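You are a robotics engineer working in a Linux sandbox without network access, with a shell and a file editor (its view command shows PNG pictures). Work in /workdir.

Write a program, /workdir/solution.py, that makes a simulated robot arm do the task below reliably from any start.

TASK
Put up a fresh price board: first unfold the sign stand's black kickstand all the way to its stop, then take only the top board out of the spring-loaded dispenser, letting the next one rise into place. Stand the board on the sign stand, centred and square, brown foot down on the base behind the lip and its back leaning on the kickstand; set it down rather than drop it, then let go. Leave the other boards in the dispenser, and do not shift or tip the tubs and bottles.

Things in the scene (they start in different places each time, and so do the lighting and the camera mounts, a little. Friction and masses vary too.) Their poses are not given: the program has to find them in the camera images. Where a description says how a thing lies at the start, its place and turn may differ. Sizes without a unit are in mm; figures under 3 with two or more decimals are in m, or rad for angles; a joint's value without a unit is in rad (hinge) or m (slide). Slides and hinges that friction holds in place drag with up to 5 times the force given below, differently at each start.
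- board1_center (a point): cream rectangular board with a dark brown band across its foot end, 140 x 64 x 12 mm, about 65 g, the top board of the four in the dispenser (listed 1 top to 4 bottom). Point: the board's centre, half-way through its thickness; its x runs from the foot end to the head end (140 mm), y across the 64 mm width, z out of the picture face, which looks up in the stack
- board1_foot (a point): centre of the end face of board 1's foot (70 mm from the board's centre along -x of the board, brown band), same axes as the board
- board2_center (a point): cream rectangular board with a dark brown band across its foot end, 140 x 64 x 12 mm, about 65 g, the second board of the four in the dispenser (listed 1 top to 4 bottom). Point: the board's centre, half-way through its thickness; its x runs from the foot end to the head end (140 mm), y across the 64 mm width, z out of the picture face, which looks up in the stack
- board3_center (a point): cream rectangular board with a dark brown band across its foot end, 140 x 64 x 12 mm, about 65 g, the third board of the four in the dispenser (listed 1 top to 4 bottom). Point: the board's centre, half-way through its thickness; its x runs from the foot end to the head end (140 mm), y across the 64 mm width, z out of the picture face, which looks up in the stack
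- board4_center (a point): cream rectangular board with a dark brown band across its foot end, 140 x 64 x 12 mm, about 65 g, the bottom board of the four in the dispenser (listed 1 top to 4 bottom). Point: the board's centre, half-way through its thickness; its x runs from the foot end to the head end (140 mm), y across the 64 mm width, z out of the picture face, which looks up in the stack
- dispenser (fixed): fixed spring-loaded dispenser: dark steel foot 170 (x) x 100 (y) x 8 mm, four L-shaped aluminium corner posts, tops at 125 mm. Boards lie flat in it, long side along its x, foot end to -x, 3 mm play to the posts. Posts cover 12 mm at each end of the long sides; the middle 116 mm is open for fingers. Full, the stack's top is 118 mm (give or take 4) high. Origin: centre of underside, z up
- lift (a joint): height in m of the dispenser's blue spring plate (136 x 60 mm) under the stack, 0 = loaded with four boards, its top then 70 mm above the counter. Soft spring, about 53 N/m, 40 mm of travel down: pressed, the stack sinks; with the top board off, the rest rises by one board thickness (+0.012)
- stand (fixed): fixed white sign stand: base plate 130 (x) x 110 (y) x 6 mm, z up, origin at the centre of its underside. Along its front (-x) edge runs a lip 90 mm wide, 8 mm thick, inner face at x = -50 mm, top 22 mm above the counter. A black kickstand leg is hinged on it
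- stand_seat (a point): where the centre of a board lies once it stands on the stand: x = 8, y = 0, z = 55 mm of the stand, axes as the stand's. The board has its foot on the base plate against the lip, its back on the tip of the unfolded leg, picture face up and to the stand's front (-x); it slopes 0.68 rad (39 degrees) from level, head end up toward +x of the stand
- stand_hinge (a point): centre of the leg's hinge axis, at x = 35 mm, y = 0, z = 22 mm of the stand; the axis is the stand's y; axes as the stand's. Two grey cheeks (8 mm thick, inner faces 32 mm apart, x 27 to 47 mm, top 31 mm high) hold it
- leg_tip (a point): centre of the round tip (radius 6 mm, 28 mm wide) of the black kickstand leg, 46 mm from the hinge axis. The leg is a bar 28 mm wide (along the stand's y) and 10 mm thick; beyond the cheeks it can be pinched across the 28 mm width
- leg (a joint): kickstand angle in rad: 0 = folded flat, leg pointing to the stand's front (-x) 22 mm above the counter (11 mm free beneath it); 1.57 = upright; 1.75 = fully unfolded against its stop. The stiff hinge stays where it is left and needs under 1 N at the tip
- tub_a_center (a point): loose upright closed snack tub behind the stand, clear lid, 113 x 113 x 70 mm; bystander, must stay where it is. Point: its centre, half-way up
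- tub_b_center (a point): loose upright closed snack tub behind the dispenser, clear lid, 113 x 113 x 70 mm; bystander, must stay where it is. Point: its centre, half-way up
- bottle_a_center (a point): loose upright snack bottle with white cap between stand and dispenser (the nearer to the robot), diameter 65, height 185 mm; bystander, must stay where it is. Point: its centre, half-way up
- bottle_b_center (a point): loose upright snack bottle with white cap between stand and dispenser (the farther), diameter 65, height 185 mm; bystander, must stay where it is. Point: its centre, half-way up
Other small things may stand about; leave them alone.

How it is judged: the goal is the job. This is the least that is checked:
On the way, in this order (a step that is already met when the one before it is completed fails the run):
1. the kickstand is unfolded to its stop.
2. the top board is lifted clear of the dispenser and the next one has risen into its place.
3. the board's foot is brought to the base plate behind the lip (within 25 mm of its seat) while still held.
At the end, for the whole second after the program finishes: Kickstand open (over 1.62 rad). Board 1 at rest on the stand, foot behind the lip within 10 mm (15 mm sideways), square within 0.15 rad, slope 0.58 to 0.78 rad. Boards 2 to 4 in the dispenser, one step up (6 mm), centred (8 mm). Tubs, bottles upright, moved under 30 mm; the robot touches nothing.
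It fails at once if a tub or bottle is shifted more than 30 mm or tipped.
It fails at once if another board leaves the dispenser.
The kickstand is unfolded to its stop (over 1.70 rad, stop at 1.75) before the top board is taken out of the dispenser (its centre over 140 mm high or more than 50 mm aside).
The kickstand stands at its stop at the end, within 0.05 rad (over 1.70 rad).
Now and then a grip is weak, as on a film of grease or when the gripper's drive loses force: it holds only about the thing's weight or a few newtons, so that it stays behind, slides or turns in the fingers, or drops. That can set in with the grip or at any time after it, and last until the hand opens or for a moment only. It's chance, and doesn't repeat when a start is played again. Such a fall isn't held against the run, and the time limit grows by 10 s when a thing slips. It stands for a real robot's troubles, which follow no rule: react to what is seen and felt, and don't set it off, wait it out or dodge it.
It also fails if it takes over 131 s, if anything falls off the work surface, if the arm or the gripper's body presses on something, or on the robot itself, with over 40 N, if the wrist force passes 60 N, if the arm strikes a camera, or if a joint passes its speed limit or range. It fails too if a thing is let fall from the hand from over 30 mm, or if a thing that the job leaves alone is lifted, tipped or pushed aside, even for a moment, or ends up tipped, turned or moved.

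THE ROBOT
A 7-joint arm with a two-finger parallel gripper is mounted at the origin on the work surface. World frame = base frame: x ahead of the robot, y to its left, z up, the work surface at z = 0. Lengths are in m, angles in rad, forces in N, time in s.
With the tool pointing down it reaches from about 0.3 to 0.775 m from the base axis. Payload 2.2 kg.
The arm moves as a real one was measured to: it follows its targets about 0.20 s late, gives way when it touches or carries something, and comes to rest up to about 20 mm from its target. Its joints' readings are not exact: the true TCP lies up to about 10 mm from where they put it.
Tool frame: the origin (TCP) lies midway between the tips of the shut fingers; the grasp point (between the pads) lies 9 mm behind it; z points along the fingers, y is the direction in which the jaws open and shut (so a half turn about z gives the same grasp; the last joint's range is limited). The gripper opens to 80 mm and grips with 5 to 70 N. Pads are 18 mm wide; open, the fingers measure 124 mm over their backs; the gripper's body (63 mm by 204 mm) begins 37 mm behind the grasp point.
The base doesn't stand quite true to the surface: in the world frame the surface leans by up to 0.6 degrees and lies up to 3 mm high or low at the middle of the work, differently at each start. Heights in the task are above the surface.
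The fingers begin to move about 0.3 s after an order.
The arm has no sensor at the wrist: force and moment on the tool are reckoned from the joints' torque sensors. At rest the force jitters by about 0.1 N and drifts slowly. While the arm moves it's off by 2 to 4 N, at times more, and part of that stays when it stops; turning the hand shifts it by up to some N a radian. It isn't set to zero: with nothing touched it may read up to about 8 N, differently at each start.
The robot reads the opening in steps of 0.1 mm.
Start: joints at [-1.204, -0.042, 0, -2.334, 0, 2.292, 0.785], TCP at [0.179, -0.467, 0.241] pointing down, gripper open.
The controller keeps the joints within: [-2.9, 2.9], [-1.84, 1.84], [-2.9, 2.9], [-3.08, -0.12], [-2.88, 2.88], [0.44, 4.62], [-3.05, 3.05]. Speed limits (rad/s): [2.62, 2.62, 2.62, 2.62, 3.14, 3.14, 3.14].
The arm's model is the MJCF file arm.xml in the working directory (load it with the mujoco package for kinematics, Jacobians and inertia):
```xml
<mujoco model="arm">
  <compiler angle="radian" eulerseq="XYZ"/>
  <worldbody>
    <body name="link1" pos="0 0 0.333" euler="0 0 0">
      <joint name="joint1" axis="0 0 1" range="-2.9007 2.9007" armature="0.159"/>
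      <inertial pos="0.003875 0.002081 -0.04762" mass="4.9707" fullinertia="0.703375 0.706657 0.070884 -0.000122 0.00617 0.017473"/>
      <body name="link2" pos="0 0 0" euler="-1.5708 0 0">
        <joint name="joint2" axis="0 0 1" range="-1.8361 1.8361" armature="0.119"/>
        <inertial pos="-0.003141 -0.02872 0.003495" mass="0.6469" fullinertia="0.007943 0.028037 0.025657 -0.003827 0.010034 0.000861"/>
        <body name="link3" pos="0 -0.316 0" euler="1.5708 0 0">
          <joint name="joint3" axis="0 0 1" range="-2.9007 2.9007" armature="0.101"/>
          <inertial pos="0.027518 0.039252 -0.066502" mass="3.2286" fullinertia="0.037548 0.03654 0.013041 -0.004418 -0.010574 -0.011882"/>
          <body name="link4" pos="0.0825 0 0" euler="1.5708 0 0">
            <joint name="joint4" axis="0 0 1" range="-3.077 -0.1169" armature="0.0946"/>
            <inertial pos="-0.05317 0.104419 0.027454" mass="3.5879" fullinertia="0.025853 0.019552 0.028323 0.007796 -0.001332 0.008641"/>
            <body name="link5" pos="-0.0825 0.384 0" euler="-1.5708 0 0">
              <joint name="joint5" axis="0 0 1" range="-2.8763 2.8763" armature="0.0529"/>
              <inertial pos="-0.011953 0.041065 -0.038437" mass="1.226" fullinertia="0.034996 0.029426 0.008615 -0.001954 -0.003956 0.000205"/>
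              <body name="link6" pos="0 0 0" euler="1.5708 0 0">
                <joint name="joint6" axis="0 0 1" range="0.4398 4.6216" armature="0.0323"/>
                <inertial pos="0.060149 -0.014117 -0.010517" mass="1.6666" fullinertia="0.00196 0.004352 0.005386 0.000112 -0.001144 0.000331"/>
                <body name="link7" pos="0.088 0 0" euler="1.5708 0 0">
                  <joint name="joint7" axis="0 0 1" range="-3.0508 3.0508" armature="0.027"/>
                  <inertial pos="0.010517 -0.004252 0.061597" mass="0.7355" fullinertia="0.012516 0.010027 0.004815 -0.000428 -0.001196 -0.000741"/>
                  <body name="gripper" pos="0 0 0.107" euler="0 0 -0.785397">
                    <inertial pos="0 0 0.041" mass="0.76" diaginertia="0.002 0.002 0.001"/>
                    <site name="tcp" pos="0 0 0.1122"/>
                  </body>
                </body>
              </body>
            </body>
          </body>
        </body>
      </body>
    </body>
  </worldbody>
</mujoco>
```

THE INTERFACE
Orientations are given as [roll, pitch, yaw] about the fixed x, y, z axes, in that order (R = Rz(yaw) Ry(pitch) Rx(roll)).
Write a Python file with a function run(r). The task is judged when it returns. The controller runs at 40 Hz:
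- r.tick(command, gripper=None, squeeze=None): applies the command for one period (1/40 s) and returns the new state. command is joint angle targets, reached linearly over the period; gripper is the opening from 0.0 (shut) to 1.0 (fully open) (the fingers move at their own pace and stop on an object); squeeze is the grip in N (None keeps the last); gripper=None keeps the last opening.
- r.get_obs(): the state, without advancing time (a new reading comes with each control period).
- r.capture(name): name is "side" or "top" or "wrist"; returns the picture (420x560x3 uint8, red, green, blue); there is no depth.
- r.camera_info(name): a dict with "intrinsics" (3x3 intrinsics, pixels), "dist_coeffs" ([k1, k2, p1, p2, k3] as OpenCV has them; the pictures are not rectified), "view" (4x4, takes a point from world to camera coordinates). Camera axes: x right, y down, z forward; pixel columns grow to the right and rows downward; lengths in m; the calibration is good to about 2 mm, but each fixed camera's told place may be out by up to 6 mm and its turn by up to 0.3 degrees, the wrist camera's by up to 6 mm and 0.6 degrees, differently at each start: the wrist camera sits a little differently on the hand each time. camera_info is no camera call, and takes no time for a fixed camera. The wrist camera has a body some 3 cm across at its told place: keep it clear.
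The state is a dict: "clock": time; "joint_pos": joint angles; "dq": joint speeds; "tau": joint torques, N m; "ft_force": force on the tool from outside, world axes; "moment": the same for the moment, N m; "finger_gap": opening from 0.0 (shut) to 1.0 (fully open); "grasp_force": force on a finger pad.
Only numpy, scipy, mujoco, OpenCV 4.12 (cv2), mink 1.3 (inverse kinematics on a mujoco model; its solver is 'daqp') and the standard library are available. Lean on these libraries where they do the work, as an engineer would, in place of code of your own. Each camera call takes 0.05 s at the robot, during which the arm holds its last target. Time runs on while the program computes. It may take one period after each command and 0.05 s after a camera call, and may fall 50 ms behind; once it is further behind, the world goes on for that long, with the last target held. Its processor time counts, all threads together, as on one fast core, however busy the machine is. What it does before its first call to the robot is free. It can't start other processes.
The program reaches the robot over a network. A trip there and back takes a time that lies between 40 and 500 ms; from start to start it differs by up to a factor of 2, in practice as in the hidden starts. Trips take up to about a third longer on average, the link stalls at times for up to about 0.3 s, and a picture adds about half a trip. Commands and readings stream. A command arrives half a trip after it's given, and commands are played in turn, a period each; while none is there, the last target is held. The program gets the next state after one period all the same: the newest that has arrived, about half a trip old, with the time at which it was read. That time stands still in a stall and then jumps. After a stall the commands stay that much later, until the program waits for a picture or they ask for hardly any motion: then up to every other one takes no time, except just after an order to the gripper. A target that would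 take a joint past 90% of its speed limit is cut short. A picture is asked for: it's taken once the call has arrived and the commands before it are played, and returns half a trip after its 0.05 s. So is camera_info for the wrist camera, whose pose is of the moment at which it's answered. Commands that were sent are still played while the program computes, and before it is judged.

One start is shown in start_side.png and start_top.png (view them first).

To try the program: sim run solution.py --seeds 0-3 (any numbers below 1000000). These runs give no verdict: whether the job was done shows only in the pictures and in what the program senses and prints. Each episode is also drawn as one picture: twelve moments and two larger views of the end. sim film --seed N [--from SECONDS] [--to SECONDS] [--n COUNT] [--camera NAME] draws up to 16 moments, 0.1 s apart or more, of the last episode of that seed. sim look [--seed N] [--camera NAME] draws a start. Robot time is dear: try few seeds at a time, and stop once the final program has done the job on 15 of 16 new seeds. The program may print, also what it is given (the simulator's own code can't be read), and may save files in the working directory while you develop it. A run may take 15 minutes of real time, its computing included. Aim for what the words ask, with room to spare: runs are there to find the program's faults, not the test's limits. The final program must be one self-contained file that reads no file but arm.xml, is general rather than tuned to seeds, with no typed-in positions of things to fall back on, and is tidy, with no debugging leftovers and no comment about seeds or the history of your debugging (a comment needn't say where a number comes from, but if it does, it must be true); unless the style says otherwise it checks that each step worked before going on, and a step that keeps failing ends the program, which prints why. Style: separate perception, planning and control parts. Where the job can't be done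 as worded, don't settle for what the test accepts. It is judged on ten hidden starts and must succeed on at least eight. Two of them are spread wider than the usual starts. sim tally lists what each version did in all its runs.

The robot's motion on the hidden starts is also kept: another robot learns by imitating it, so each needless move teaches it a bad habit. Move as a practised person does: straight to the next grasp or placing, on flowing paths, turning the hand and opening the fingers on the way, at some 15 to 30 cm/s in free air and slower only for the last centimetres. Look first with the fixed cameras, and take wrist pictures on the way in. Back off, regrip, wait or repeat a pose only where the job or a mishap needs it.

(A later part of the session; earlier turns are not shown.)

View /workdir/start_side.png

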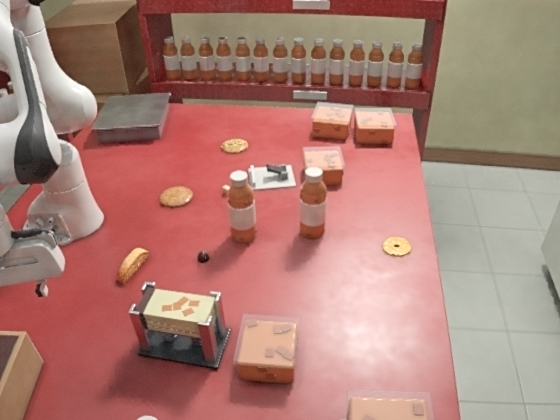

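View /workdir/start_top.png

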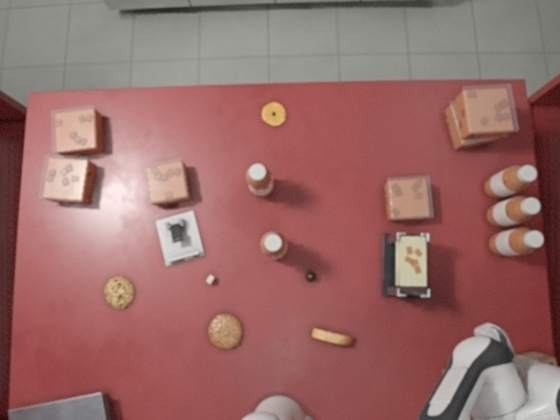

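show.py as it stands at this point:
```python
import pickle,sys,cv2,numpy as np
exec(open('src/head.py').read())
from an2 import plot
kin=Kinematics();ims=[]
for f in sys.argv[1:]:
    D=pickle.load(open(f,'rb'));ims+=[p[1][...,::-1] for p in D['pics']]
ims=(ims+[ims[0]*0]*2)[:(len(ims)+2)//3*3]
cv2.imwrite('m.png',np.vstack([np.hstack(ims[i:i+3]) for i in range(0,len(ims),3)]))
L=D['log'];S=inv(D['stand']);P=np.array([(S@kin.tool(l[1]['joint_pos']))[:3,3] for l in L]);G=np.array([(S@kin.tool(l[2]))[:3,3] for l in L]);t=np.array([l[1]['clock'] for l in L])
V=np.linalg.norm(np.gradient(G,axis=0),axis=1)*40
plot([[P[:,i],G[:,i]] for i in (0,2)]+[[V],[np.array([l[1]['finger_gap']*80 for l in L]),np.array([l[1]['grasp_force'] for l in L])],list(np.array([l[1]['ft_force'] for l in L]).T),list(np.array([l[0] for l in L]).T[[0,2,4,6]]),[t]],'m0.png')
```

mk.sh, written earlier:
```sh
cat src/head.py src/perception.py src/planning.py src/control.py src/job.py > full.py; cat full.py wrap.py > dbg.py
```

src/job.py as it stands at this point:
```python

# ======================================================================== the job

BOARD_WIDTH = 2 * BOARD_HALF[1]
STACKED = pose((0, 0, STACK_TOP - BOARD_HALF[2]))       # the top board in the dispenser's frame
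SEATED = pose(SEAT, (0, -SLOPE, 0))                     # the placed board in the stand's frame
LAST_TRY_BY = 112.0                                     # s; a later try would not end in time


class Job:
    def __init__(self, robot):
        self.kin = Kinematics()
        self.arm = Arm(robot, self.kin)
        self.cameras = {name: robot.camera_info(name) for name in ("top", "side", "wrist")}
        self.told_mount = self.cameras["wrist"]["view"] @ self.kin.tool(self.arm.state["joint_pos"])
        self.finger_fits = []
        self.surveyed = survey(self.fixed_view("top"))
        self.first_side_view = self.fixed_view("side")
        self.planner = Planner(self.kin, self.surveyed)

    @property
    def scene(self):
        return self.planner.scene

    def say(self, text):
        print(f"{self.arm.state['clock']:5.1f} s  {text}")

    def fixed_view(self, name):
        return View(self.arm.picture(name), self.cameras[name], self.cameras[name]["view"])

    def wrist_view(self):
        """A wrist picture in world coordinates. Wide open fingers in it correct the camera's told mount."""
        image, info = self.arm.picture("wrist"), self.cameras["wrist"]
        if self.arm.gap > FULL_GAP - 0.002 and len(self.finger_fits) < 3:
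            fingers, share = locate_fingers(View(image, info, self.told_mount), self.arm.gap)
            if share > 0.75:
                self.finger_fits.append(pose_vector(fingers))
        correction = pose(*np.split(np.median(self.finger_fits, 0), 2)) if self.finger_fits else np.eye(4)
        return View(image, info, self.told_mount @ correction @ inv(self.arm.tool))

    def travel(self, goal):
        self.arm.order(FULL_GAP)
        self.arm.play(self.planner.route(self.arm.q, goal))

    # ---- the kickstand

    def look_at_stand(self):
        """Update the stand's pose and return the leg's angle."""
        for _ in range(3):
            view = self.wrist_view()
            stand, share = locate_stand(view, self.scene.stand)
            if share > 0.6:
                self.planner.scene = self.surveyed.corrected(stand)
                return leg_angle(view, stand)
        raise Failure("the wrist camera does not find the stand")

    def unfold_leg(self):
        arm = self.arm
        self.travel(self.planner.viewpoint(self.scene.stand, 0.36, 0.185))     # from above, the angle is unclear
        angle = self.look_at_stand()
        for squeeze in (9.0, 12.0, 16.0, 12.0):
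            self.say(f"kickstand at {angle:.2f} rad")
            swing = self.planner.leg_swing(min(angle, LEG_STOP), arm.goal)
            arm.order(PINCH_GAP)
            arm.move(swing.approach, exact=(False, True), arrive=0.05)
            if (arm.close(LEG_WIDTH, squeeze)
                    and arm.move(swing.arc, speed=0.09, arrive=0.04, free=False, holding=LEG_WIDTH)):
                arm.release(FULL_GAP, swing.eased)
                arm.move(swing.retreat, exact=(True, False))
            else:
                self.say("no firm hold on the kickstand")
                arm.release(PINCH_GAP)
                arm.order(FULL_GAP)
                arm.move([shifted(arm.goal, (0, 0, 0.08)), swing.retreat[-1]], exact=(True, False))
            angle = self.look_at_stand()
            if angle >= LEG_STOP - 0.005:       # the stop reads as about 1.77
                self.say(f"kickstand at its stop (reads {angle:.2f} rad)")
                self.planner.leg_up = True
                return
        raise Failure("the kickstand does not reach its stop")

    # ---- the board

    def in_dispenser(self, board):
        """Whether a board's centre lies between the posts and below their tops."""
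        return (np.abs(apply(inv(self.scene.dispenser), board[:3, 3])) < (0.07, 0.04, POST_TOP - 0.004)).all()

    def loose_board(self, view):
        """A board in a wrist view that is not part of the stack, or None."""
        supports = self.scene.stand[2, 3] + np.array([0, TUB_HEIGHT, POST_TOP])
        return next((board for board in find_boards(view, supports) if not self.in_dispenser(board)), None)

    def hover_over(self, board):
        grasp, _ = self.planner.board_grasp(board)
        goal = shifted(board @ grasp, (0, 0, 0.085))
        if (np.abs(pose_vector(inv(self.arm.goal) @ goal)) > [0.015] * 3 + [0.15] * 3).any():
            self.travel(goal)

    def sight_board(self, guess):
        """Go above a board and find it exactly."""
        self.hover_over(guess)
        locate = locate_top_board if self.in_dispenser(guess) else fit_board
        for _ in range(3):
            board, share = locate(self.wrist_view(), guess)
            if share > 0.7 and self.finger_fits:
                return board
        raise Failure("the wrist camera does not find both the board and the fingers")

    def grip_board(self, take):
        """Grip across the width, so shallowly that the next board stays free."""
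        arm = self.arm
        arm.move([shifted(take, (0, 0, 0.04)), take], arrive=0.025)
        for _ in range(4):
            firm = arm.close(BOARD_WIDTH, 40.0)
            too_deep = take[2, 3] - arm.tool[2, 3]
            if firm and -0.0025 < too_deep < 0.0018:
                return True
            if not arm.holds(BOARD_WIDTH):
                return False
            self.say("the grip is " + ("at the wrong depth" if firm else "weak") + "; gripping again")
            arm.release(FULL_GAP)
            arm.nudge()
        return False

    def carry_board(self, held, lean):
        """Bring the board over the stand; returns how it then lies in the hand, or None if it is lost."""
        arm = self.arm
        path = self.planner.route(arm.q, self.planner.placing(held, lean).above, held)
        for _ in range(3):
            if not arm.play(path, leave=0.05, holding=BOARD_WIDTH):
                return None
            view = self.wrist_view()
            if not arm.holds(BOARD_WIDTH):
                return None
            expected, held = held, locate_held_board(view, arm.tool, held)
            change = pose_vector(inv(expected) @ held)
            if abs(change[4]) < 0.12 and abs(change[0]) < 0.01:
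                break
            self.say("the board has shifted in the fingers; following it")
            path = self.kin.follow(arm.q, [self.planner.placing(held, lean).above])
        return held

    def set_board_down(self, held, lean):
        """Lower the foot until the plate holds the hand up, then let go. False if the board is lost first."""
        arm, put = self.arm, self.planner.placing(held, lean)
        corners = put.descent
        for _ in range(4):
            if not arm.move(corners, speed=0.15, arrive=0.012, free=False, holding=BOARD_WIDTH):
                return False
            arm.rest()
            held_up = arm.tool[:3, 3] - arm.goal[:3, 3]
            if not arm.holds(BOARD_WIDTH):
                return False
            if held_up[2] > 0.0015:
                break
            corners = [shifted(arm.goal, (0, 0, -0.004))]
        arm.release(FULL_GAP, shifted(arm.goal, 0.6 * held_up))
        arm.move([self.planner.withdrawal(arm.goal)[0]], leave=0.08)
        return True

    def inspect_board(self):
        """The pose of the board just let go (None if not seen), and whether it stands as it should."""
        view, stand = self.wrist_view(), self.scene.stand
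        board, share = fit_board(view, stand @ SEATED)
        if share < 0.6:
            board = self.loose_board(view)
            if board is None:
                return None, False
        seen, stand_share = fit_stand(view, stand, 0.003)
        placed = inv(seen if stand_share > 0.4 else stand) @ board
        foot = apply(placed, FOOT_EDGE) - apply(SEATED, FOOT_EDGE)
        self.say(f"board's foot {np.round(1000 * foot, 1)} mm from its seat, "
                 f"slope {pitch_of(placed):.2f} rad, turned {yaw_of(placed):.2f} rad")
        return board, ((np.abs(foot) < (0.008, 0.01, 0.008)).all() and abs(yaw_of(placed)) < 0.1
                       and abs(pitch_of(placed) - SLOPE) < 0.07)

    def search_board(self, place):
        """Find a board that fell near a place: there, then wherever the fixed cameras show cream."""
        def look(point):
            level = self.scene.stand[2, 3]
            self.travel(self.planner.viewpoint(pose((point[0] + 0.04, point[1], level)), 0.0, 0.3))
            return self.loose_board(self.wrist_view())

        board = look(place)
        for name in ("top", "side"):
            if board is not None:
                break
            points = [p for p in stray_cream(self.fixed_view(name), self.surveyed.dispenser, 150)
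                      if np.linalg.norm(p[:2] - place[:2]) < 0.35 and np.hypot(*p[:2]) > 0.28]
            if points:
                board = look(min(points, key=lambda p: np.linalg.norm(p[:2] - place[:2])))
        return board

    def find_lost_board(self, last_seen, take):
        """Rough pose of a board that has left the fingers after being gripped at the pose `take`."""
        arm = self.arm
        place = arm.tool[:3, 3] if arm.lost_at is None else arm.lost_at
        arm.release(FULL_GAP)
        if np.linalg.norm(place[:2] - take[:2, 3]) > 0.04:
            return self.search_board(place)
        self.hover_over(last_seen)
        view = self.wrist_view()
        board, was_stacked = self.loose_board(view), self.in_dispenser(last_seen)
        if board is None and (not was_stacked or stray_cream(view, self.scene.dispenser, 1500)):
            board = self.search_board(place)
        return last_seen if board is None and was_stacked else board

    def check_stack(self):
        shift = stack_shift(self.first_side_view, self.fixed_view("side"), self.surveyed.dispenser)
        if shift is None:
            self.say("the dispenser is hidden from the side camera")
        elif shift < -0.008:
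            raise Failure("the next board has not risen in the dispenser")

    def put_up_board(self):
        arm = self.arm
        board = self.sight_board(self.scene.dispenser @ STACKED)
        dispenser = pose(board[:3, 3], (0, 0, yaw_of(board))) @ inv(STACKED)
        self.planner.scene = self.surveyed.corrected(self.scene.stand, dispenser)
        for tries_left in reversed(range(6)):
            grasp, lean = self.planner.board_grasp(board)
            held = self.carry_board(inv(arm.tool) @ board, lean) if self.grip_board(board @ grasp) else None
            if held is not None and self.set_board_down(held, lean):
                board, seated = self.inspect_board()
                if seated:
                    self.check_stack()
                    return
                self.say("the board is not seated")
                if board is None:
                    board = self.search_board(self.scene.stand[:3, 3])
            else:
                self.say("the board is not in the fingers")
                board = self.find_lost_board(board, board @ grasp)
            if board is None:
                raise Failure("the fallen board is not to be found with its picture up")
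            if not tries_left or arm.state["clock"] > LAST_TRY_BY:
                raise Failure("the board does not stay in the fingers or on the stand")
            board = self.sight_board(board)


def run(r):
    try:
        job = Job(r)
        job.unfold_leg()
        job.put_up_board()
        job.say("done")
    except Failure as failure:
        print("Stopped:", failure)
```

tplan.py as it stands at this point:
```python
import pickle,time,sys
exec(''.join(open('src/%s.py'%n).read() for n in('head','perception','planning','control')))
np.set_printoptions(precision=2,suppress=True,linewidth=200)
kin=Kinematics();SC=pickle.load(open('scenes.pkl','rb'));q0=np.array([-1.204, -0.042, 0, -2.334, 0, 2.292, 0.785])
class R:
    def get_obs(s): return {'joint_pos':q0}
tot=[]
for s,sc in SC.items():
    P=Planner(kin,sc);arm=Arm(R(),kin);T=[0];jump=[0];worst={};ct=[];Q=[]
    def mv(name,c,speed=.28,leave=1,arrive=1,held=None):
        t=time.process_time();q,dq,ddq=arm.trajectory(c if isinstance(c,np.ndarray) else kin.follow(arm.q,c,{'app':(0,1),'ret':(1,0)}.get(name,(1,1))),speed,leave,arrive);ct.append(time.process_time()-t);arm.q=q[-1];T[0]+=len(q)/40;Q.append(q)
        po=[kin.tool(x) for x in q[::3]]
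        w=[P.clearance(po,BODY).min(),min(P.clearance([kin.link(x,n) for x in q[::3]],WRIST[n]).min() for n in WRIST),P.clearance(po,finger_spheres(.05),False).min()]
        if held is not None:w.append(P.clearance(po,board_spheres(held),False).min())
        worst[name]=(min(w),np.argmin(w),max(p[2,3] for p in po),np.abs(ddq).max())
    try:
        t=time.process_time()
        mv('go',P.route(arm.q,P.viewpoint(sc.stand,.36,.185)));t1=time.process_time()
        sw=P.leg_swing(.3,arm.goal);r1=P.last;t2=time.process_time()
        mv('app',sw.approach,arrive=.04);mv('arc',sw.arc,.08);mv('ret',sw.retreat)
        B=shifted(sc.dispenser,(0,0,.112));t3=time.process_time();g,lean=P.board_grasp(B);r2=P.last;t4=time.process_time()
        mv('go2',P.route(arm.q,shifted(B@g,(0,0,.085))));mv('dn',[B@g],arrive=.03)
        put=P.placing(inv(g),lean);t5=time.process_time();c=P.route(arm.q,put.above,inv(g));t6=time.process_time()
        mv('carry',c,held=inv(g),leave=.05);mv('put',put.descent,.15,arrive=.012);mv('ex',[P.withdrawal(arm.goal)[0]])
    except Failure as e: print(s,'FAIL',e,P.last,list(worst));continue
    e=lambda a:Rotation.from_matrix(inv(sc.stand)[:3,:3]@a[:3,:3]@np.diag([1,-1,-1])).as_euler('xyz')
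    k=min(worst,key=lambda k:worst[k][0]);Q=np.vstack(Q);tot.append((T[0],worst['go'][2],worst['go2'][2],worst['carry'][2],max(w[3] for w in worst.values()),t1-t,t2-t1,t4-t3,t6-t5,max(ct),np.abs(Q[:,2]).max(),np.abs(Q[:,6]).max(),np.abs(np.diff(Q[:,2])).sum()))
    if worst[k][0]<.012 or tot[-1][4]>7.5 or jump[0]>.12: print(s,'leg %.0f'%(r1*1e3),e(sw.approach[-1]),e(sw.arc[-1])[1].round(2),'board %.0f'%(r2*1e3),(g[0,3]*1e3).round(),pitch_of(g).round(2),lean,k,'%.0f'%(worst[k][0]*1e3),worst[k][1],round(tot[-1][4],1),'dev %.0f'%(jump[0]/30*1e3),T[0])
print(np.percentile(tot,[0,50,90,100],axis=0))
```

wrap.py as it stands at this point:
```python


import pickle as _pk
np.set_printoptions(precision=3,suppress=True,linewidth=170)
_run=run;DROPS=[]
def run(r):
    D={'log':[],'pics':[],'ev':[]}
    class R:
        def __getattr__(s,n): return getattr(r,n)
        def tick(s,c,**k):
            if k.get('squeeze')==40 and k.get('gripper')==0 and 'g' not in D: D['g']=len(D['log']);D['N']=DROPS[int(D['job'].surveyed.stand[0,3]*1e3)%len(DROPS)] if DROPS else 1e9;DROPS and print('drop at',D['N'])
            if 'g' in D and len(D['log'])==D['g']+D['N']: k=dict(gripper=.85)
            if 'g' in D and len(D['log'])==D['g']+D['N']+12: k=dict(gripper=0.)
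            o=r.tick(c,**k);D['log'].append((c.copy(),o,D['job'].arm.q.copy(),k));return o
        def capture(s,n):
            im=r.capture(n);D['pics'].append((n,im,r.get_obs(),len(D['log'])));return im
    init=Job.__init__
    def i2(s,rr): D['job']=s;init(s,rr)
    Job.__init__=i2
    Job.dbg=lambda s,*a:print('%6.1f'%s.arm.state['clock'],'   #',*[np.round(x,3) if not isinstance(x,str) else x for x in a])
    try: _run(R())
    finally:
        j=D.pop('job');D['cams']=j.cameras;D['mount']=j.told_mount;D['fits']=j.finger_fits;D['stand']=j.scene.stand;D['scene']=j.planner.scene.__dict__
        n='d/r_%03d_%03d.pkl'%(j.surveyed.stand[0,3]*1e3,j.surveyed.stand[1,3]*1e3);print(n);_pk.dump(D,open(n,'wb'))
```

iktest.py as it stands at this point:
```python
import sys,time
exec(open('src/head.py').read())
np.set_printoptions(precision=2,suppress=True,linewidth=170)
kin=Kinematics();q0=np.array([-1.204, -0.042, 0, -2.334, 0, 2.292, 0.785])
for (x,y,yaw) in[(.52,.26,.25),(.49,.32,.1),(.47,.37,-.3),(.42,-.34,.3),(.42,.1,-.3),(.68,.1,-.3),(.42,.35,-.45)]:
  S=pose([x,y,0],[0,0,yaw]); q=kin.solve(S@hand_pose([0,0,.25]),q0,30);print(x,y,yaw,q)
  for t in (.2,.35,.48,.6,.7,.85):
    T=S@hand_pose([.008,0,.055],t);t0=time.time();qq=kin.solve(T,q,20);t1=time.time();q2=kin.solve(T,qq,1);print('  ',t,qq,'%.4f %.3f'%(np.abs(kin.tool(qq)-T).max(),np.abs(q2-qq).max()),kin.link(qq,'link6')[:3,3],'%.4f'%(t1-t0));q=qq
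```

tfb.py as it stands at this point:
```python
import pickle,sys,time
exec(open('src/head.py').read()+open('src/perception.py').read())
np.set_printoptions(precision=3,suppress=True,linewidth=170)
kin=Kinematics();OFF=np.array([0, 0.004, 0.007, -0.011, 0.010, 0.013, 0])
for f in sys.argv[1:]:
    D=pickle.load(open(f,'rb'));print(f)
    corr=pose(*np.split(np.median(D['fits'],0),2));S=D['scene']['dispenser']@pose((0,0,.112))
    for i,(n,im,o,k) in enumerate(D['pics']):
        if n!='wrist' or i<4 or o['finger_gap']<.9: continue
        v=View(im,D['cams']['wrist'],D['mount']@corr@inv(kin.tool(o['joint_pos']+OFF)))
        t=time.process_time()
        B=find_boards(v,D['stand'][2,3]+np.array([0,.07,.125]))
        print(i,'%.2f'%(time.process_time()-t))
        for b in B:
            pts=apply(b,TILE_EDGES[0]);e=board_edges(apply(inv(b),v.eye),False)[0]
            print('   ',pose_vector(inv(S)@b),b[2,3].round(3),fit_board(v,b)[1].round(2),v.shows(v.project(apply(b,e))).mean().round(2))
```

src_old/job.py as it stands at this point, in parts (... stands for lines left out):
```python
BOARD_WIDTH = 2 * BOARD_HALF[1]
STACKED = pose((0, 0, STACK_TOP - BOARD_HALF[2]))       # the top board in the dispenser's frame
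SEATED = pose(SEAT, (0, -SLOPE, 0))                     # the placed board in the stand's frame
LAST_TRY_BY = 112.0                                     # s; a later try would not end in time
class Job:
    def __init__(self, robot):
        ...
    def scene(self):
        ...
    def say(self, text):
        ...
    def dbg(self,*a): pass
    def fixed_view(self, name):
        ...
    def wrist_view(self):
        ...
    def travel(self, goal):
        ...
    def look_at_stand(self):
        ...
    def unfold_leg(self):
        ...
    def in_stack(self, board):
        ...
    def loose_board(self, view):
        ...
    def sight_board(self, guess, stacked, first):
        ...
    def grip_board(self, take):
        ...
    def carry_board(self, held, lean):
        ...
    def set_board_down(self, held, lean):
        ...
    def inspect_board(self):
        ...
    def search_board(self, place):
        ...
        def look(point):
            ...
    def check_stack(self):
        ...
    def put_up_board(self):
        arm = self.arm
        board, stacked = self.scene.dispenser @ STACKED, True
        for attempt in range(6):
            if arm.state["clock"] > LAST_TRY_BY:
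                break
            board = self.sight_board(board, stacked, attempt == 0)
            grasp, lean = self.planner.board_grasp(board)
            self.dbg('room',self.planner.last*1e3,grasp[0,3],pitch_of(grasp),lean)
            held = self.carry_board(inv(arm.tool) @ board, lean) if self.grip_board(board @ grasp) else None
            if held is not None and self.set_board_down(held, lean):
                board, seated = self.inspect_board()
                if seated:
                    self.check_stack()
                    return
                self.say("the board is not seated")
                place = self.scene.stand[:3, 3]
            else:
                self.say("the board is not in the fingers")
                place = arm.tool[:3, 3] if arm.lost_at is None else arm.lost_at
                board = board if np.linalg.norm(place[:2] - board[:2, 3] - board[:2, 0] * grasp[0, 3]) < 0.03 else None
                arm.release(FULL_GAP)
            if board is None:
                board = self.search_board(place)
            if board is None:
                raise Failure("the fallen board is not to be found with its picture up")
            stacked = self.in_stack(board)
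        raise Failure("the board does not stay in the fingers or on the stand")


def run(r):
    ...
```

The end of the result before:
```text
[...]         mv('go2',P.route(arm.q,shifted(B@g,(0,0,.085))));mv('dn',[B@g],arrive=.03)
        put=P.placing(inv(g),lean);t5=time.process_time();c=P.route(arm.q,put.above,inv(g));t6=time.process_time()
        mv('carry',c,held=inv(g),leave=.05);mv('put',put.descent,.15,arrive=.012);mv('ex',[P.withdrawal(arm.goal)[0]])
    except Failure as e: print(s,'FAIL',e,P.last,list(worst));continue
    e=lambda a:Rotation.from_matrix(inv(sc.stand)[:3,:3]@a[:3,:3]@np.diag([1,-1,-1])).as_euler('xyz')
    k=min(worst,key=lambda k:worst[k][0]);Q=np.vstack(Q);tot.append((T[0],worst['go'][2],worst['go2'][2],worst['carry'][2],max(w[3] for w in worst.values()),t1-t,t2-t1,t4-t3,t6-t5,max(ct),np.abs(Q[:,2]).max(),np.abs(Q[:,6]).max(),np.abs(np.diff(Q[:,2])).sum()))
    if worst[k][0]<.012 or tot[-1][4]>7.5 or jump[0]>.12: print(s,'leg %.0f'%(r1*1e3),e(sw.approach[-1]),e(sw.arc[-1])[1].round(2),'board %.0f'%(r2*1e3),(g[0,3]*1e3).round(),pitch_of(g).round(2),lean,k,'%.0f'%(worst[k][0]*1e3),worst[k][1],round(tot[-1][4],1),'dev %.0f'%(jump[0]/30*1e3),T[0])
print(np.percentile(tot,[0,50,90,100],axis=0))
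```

```bash
cd /workdir; export OMP_NUM_THREADS=1 OPENBLAS_NUM_THREADS=1; python - <<'E'
def sub(f,a,b):
    s=open(f).read(); assert s.count(a)==1,(f,a,s.count(a)); open(f,'w').write(s.replace(a,b))
sub('src/job.py','''            if (arm.close(LEG_WIDTH, squeeze)
                    and arm.move(swing.arc, speed=0.09, arrive=0.04, free=False, holding=LEG_WIDTH)):
''','''            if self.pinch_leg(squeeze) and arm.move(swing.arc, speed=0.09, arrive=0.04, free=False, holding=LEG_WIDTH):
''')
sub('src/job.py','''    def unfold_leg(self):
''','''    def pinch_leg(self, squeeze):
        arm = self.arm
        firm = arm.close(LEG_WIDTH, squeeze)
        if not firm and arm.holds(LEG_WIDTH):
            self.say("the pinch is weak; pinching again")
            arm.release(PINCH_GAP)
            firm = arm.close(LEG_WIDTH, squeeze)
        return firm

    def unfold_leg(self):
''')
s=open('tplan.py').read()
s=s.replace("exec(''.join(open('src/%s.py'%n).read() for n in('head','perception','planning','control')))","exec(''.join(open('src/%s.py'%n).read() for n in('head','perception','planning','control')).replace('        if best_room < -0.01','        self.last=best_room\\n        if best_room < -0.01'))").replace("        B=shifted","        P.leg_up=True;B=shifted")
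open('tplan.py','w').write(s)
s=open('wrap.py').read()
a=s.index("            if k.get('squeeze')==40");b=s.index("            o=r.tick")
s=s[:a]+'''            j=D['job'];n=len(D['log'])
            if DROPS and k.get('squeeze')==40 and k.get('gripper')==0 and 'g' not in D: D['g']=j.arm.goal[:3,3];D['mode']=DROPS[int(j.surveyed.stand[0,3]*1e3)%len(DROPS)];print('mode',D['mode'])
            if 'g' in D and 'N' not in D:
                p=j.arm.goal[:3,3];m=D['mode']
                if (p[2]-D['g'][2]>m if m>=0 else np.linalg.norm(p-apply(j.scene.stand,SEAT))<-m): D['N']=n
            if n==D.get('N',-99): k=dict(gripper=.85)
            if n==D.get('N',-99)+14: k=dict(gripper=0.)
'''+s[b:]
open('wrap.py','w').write(s)
E
sh mk.sh; python tplan.py
```

```text
4 leg 11 [ 0.36 -0.09  0.17] 0.0 board 12 42.0 -0.25 0.12 ret 7 2 4.3 dev 0 14.275
6 leg 17 [ 0.12 -0.09 -0.01] 0.0 board 14 14.0 -0.5 0.0 ret 10 2 3.0 dev 0 14.024999999999999
8 leg 21 [-0.   -0.09 -0.  ] 0.0 board 24 0.0 -0.25 0.0 ret 11 2 3.0 dev 0 14.25
22 leg 15 [-0.   -0.09  0.  ] 0.0 board 24 0.0 -0.25 -0.0 ret 5 2 2.9 dev 0 15.2
23 leg 18 [-0.   -0.09 -0.  ] 0.0 board 24 0.0 -0.25 0.0 ret 8 2 3.0 dev 0 13.775
26 leg 16 [-0.   -0.09  0.  ] 0.0 board 24 0.0 -0.25 0.0 ret 6 2 3.0 dev 0 14.700000000000001
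27 leg 10 [-0.36 -0.12 -0.15] -0.56 board 13 0.0 -0.25 -0.0 ret 8 0 5.2 dev 0 15.524999999999999
34 leg 7 [ 0.36 -0.09 -0.03] 0.0 board 16 -14.0 -0.1 0.0 ret 7 0 4.5 dev 0 15.574999999999998
35 leg 16 [-0.   -0.09 -0.  ] 0.0 board 24 0.0 -0.25 -0.0 ret 6 2 3.0 dev 0 16.2
37 leg 12 [-0.   -0.09  0.  ] 0.0 board 14 0.0 -0.5 -0.0 app 9 0 3.7 dev 0 14.45
42 leg 16 [ 0.12 -0.09 -0.01] 0.0 board 13 0.0 0.2 0.0 carry 11 0 2.8 dev 0 14.049999999999999
43 leg 13 [-0.    0.17  0.  ] -0.3 board 12 0.0 -0.5 0.0 ret 9 2 4.6 dev 0 13.350000000000001
48 leg 9 [ 0.36 -0.09 -0.03] 0.0 board 15 -28.0 -0.37 0.06 ret 9 0 3.5 dev 0 13.799999999999999
54 leg 19 [-0.   -0.13  0.  ] -0.6 board 24 0.0 -0.25 -0.0 ret 10 0 5.8 dev 0 15.450000000000001
59 leg 18 [-0.   -0.09 -0.  ] 0.0 board 24 0.0 -0.25 -0.0 ret 8 2 3.1 dev 0 16.675
64 leg 20 [-0.   -0.09  0.  ] 0.0 board 24 0.0 -0.25 -0.0 ret 10 2 3.0 dev 0 17.0
65 leg 20 [-0.   -0.11  0.  ] -0.3 board 24 0.0 -0.25 -0.0 arc 11 0 4.4 dev 0 15.35
68 leg 20 [-0.   -0.09  0.  ] 0.0 board 24 0.0 -0.25 0.0 ret 11 2 2.9 dev 0 14.875
75 leg 14 [-0.   -0.09  0.  ] 0.0 board 22 0.0 -0.25 0.0 ret 10 2 2.6 dev 0 13.9
76 leg 16 [-0.   -0.09 -0.  ] 0.0 board 24 0.0 -0.25 0.0 ret 6 2 3.0 dev 0 14.225
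77 leg 15 [-0.36 -0.09  0.03] 0.0 board 8 -42.0 0.2 -0.0 put 3 1 4.3 dev 0 15.7
79 leg 11 [-0.37  0.17 -0.07] 0.0 board 10 42.0 -0.5 -0.06 put 10 0 5.5 dev 0 15.975
81 leg 20 [-0.   -0.09  0.  ] 0.0 board 19 0.0 -0.37 -0.0 ret 10 2 3.4 dev 0 16.150000000000002
82 leg 15 [-0.   -0.13 -0.  ] -0.6 board 24 0.0 -0.25 -0.0 ret 10 0 5.9 dev 0 15.0
84 leg 14 [-0.   -0.56 -0.  ] 0.0 board 18 0.0 -0.25 0.0 ret 6 0 6.8 dev 0 13.95
90 leg 11 [ 0.12 -0.09 -0.01] 0.0 board 16 0.0 -0.25 0.0 ret 11 0 4.8 dev 0 14.700000000000001
92 leg 20 [-0.   -0.09 -0.  ] 0.0 board 24 0.0 -0.25 -0.0 ret 10 2 3.0 dev 0 15.25
102 leg 9 [ 0.37  0.17 -0.13] 0.0 board 10 42.0 -0.5 0.12 app 6 0 5.2 dev 0 14.925
106 leg 20 [-0.   -0.09  0.  ] 0.0 board 24 0.0 -0.25 -0.0 ret 10 2 2.7 dev 0 15.450000000000001
109 leg 16 [-0.   -0.09 -0.  ] 0.0 board 24 0.0 -0.25 -0.0 ret 6 2 2.8 dev 0 14.949999999999998
113 leg 6 [ 0.36 -0.09 -0.03] 0.0 board 1 14.0 -0.25 0.12 carry 1 0 6.6 dev 0 14.375000000000002
115 leg 22 [-0.   -0.09 -0.  ] 0.0 board 24 0.0 -0.25 -0.0 ret 12 2 3.2 dev 0 16.05
116 leg 20 [-0.   -0.09  0.  ] 0.0 board 24 0.0 -0.25 0.0 ret 10 2 3.3 dev 0 14.975
117 leg 23 [ 0.12 -0.09 -0.01] 0.0 board 13 0.0 -0.5 0.0 put 11 1 3.7 dev 0 13.15
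118 leg 20 [-0.   -0.09  0.  ] 0.0 board 24 0.0 -0.25 -0.0 ret 10 2 3.4 dev 0 17.099999999999998
120 leg 13 [-0.   -0.56 -0.  ] 0.0 board 14 -14.0 -0.25 0.0 app 12 0 6.3 dev 0 14.2
[[13.15  0.24  0.2   0.16  2.57  0.02  0.01  0.01  0.02  0.    0.06  0.78  0.23]
 [14.88  0.24  0.23  0.25  3.14  0.03  0.02  0.02  0.14  0.01  0.5   1.16  0.94]
 [16.07  0.24  0.23  0.28  5.14  0.05  0.11  0.07  0.22  0.01  0.84  1.71  1.58]
 [17.62  0.27  0.26  0.37  7.13  0.09  0.2   0.4   0.38  0.01  1.38  2.23  3.16]]
```

```bash
cd /workdir; for p in "0.002 32" "0.03 33" "-0.04 36"; do set -- $p; sed "s/DROPS=\[\]/DROPS=[$1]/" dbg.py > drop.py; sim run drop.py --seeds $2; done
```

```text
seed 32: ran (23.14 s, 1.12 s of it while the program computed)
  peaks (forces smoothed over 0.04 s; joint_speed as a share of its limit): {'wrist_N': 11.55, 'joint_speed': 0.39}
  printed:
      5.7 s  kickstand at 0.36 rad
     11.4 s  kickstand at its stop (reads 1.78 rad)
    mode 0.002
     17.8 s  the board is not in the fingers
    Stopped: the fallen board is not to be found with its picture up
    d/r_632_245.pkl
seed 32 drawn, picture: /workdir/pics/film_42_32.png
1 run
seed 33: ran (29.79 s, 2.04 s of it while the program computed)
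  peaks (forces smoothed over 0.04 s; joint_speed as a share of its limit): {'wrist_N': 10.77, 'joint_speed': 0.37}
  printed:
      6.2 s  kickstand at 0.41 rad
     12.4 s  kickstand at its stop (reads 1.78 rad)
    mode 0.03
     20.4 s  the board is not in the fingers
    Stopped: the fallen board is not to be found with its picture up
    d/r_600_230.pkl
seed 33 drawn, picture: /workdir/pics/film_43_33.png
1 run
seed 36: ran (27.84 s, 0.66 s of it while the program computed)
  peaks (forces smoothed over 0.04 s; joint_speed as a share of its limit): {'wrist_N': 9.37, 'joint_speed': 0.34}
  printed:
      5.1 s  kickstand at 0.11 rad
     11.5 s  kickstand at its stop (reads 1.76 rad)
    mode -0.04
     25.5 s  board's foot [-1.9  0.1 -0.4] mm from its seat, slope 0.68 rad, turned 0.00 rad
     26.3 s  done
    d/r_560_-220.pkl
seed 36 drawn, picture: /workdir/pics/film_44_36.png
1 run
```

```bash
cd /workdir; export OMP_NUM_THREADS=1 OPENBLAS_NUM_THREADS=1; python show.py d/r_632_245.pkl d/r_600_230.pkl; python tfb.py d/r_632_245.pkl d/r_600_230.pkl
```

View /workdir/m.png

```text
d/r_632_245.pkl
4 0.39
    [-0.     0.    -0.     0.009 -0.012 -0.   ] 0.113 0.96 0.91
5 0.48
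    [ 0.001  0.001  0.001  0.021 -0.02   0.   ] 0.114 0.75 1.0
d/r_600_230.pkl
4 0.38
    [ 0.     0.     0.    -0.004 -0.003  0.   ] 0.111 0.94 0.9
5 0.85
7 0.83
    [-0.002 -0.005 -0.009 -0.041  0.023 -0.02 ] 0.103 0.77 1.0
```

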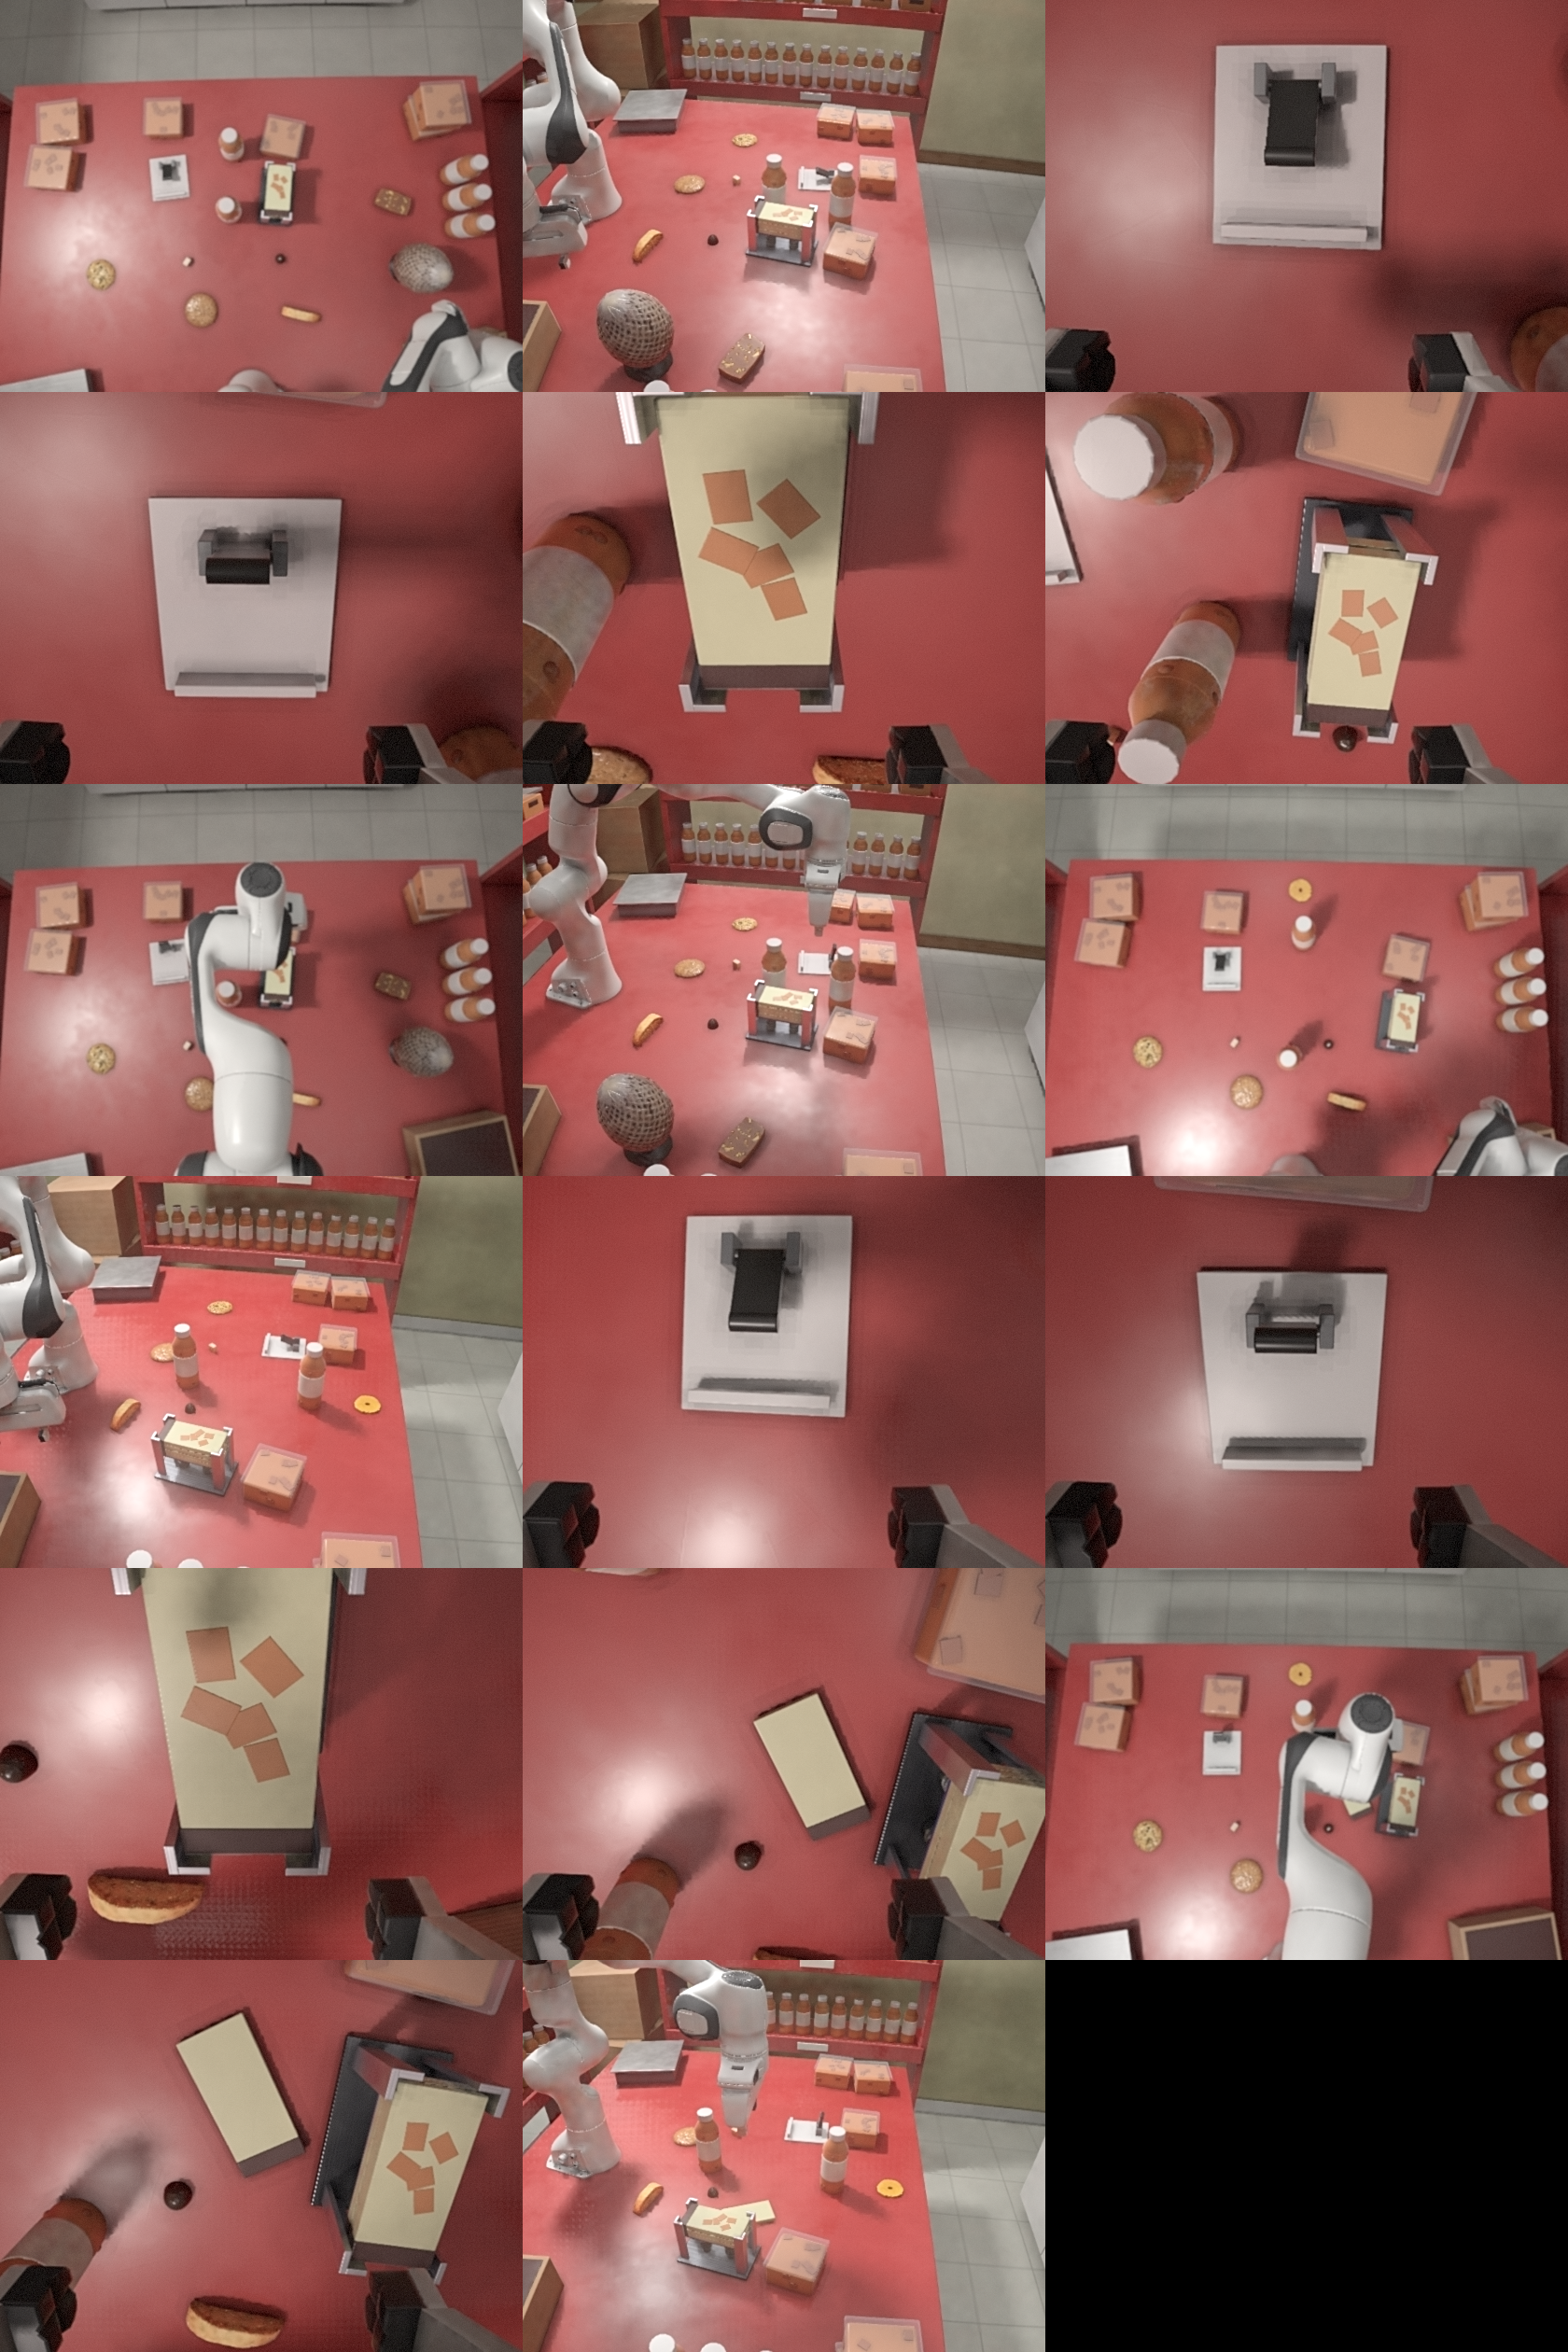

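```bash
cd /workdir; export OMP_NUM_THREADS=1 OPENBLAS_NUM_THREADS=1; cat > tsc.py <<'E'
import pickle,sys,glob
exec(open('src/head.py').read()+open('src/perception.py').read())
np.set_printoptions(precision=2,suppress=True,linewidth=170)
kin=Kinematics();OFF=np.array([0, 0.004, 0.007, -0.011, 0.010, 0.013, 0])
for f in sorted(glob.glob('d/r_*.pkl')):
    D=pickle.load(open(f,'rb'))
    if 'scene' not in D: continue
    corr=pose(*np.split(np.median(D['fits'],0),2));S=D['scene']['dispenser'];out=[]
    for i,(n,im,o,k) in enumerate(D['pics']):
        if n=='wrist' and o['finger_gap']<.9: continue
        v=View(im,D['cams'][n],D['mount']@corr@inv(kin.tool(o['joint_pos']+OFF)) if n=='wrist' else D['cams'][n]['view'])
        st=v.project(apply(S,(0,0,.118)))
        for p in cream_patches(v,500 if n=='wrist' else 150):
            w=v.on_level(p.mean(0),.012)
            if cv2.pointPolygonTest(p,st,True)<-5 and np.linalg.norm(w-S[:3,3])<.4 and np.linalg.norm(w-D['stand'][:3,3])>.1: out.append((i,n,int(cv2.contourArea(p)),w[:2]))
    print(f,out)
E
python tsc.py
```

```text
d/r_420_133.pkl []
d/r_428_283.pkl []
d/r_433_-322.pkl []
d/r_450_-140.pkl []
d/r_483_240.pkl []
d/r_508_-253.pkl []
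d/r_518_268.pkl [(5, 'wrist', 9914, array([0.57, 0.13])), (6, 'wrist', 47415, array([0.57, 0.14]))]
d/r_538_-283.pkl []
d/r_540_-222.pkl []
d/r_540_-300.pkl [(5, 'wrist', 9235, array([0.52, 0.14])), (6, 'wrist', 16029, array([0.49, 0.16])), (7, 'wrist', 26760, array([0.5 , 0.15]))]
d/r_550_-130.pkl []
d/r_560_-220.pkl []
d/r_562_-210.pkl []
d/r_575_105.pkl []
d/r_580_-113.pkl []
d/r_580_155.pkl []
d/r_600_230.pkl [(5, 'wrist', 9135, array([ 0.5 , -0.16])), (6, 'top', 228, array([ 0.44, -0.17])), (7, 'wrist', 10787, array([ 0.5 , -0.16]))]
d/r_602_-260.pkl [(4, 'wrist', 1097, array([ 0.45, -0.04])), (7, 'wrist', 40588, array([ 0.66, -0.15]))]
d/r_610_-157.pkl []
d/r_618_085.pkl []
d/r_632_245.pkl [(4, 'wrist', 652, array([0.47, 0.09]))]
d/r_638_115.pkl []
d/r_638_202.pkl []
```

```bash
cd /workdir; python - <<'E'
J='src/job.py'
s=open(J).read()
a=s.index('    def search_board');b=s.index('    def check_stack')
s=s[:a]+'''    def look_down_on(self, point):
        spot = pose((point[0] + 0.04, point[1], self.scene.stand[2, 3]))
        self.travel(self.planner.viewpoint(spot, 0.0, 0.3))
        return self.wrist_view()

    def search_board(self, place, view):
        """Find a board that fell near a place: in a wrist view, else wherever a camera shows stray cream."""
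        board = self.loose_board(view)
        for name, least_area in (("wrist", 2500), ("top", 150), ("side", 150)):
            if board is not None:
                break
            points = stray_cream(view if name == "wrist" else self.fixed_view(name), self.scene.dispenser, least_area)
            points = [p for p in points if np.linalg.norm(p[:2] - place[:2]) < 0.35 and np.hypot(*p[:2]) > 0.28]
            if points:
                view = self.look_down_on(min(points, key=lambda p: np.linalg.norm(p[:2] - place[:2])))
                board = self.loose_board(view)
                if board is None and stray_cream(view, self.scene.dispenser, 2500):
                    raise Failure("the fallen board does not lie with its picture up")
        return board

    def find_lost_board(self, last_seen, take):
        """Rough pose of a board that has left the fingers after being gripped at the pose `take`, or None."""
        arm = self.arm
        place = arm.tool[:3, 3] if arm.lost_at is None else arm.lost_at
        aside = np.linalg.norm(place[:2] - take[:2, 3])
        arm.release(FULL_GAP)
        if aside < 0.04:
            self.hover_over(last_seen)
        board = self.search_board(place, self.wrist_view() if aside < 0.04 else self.look_down_on(place))
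        if board is None and aside < 0.12 and self.in_dispenser(last_seen):
            self.say("the board has stayed in the dispenser")
            return last_seen
        return board

'''+s[b:]
s=s.replace('''                    board = self.search_board(self.scene.stand[:3, 3])
''','''                    place = self.scene.stand[:3, 3]
                    board = self.search_board(place, self.look_down_on(place))
''').replace('"the fallen board is not to be found with its picture up"','"the fallen board is not to be found"')
open(J,'w').write(s)
s=open('wrap.py').read()
s=s.replace("_run=run;DROPS=[]","_run=run;DROPS=[];SKEW=0;WEAK=0")
s=s.replace("            o=r.tick","""            if WEAK and k.get('squeeze')==40 and 'w' not in D: D['w']=n
            if WEAK and n==D.get('w',-999)+75: k=dict(squeeze=5.)
            if WEAK and k.get('squeeze')==70: k={}
            o=r.tick""")
s=s.replace("    init=Job.__init__","""    sb=Job.set_board_down
    def sb2(s,held,lean):
        if SKEW and 'sk' not in D: D['sk']=1;held=held@pose((0,SKEW,0))
        return sb(s,held,lean)
    Job.set_board_down=sb2
    init=Job.__init__""")
open('wrap.py','w').write(s)
E
sh mk.sh; sed "s/DROPS=\[\]/DROPS=[0.002]/" dbg.py > drop.py; sim run drop.py --seeds 32;  sed "s/SKEW=0;/SKEW=.014;/" dbg.py > drop.py; sim run drop.py --seeds 36; sed "s/WEAK=0/WEAK=1/" dbg.py > drop.py; sim run drop.py --seeds 79
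```

```text
seed 32: ran (35.03 s, 1.53 s of it while the program computed)
  peaks (forces smoothed over 0.04 s; joint_speed as a share of its limit): {'wrist_N': 11.56, 'joint_speed': 0.39}
  printed:
      5.7 s  kickstand at 0.36 rad
     11.4 s  kickstand at its stop (reads 1.78 rad)
    mode 0.002
     17.8 s  the board is not in the fingers
     21.6 s  the board has stayed in the dispenser
     33.0 s  board's foot [ 0.6 -0.1 -0.7] mm from its seat, slope 0.67 rad, turned -0.00 rad
     33.5 s  done
    d/r_632_245.pkl
seed 32 drawn, picture: /workdir/pics/film_45_32.png
1 run
seed 36: ran (37.09 s, 1.11 s of it while the program computed)
  peaks (forces smoothed over 0.04 s; joint_speed as a share of its limit): {'wrist_N': 9.37, 'joint_speed': 0.34}
  printed:
      5.1 s  kickstand at 0.11 rad
     11.5 s  kickstand at its stop (reads 1.76 rad)
     24.7 s  board's foot [ -2.  -14.6  -0.7] mm from its seat, slope 0.68 rad, turned 0.00 rad
     24.7 s  the board is not seated
     34.6 s  board's foot [-2.1 -1.3 -0.5] mm from its seat, slope 0.69 rad, turned 0.01 rad
     35.5 s  done
    d/r_560_-220.pkl
seed 36 drawn, picture: /workdir/pics/film_46_36.png
1 run
seed 79: ran (31.1 s, 2.39 s of it while the program computed)
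  peaks (forces smoothed over 0.04 s; joint_speed as a share of its limit): {'wrist_N': 14.26, 'joint_speed': 0.45}
  printed:
      5.2 s  kickstand at 0.29 rad
     11.4 s  kickstand at its stop (reads 1.76 rad)
     24.6 s  the board is not seated
    Stopped: the fallen board does not lie with its picture up
    d/r_575_105.pkl
seed 79 drawn, picture: /workdir/pics/film_47_79.png
1 run
```

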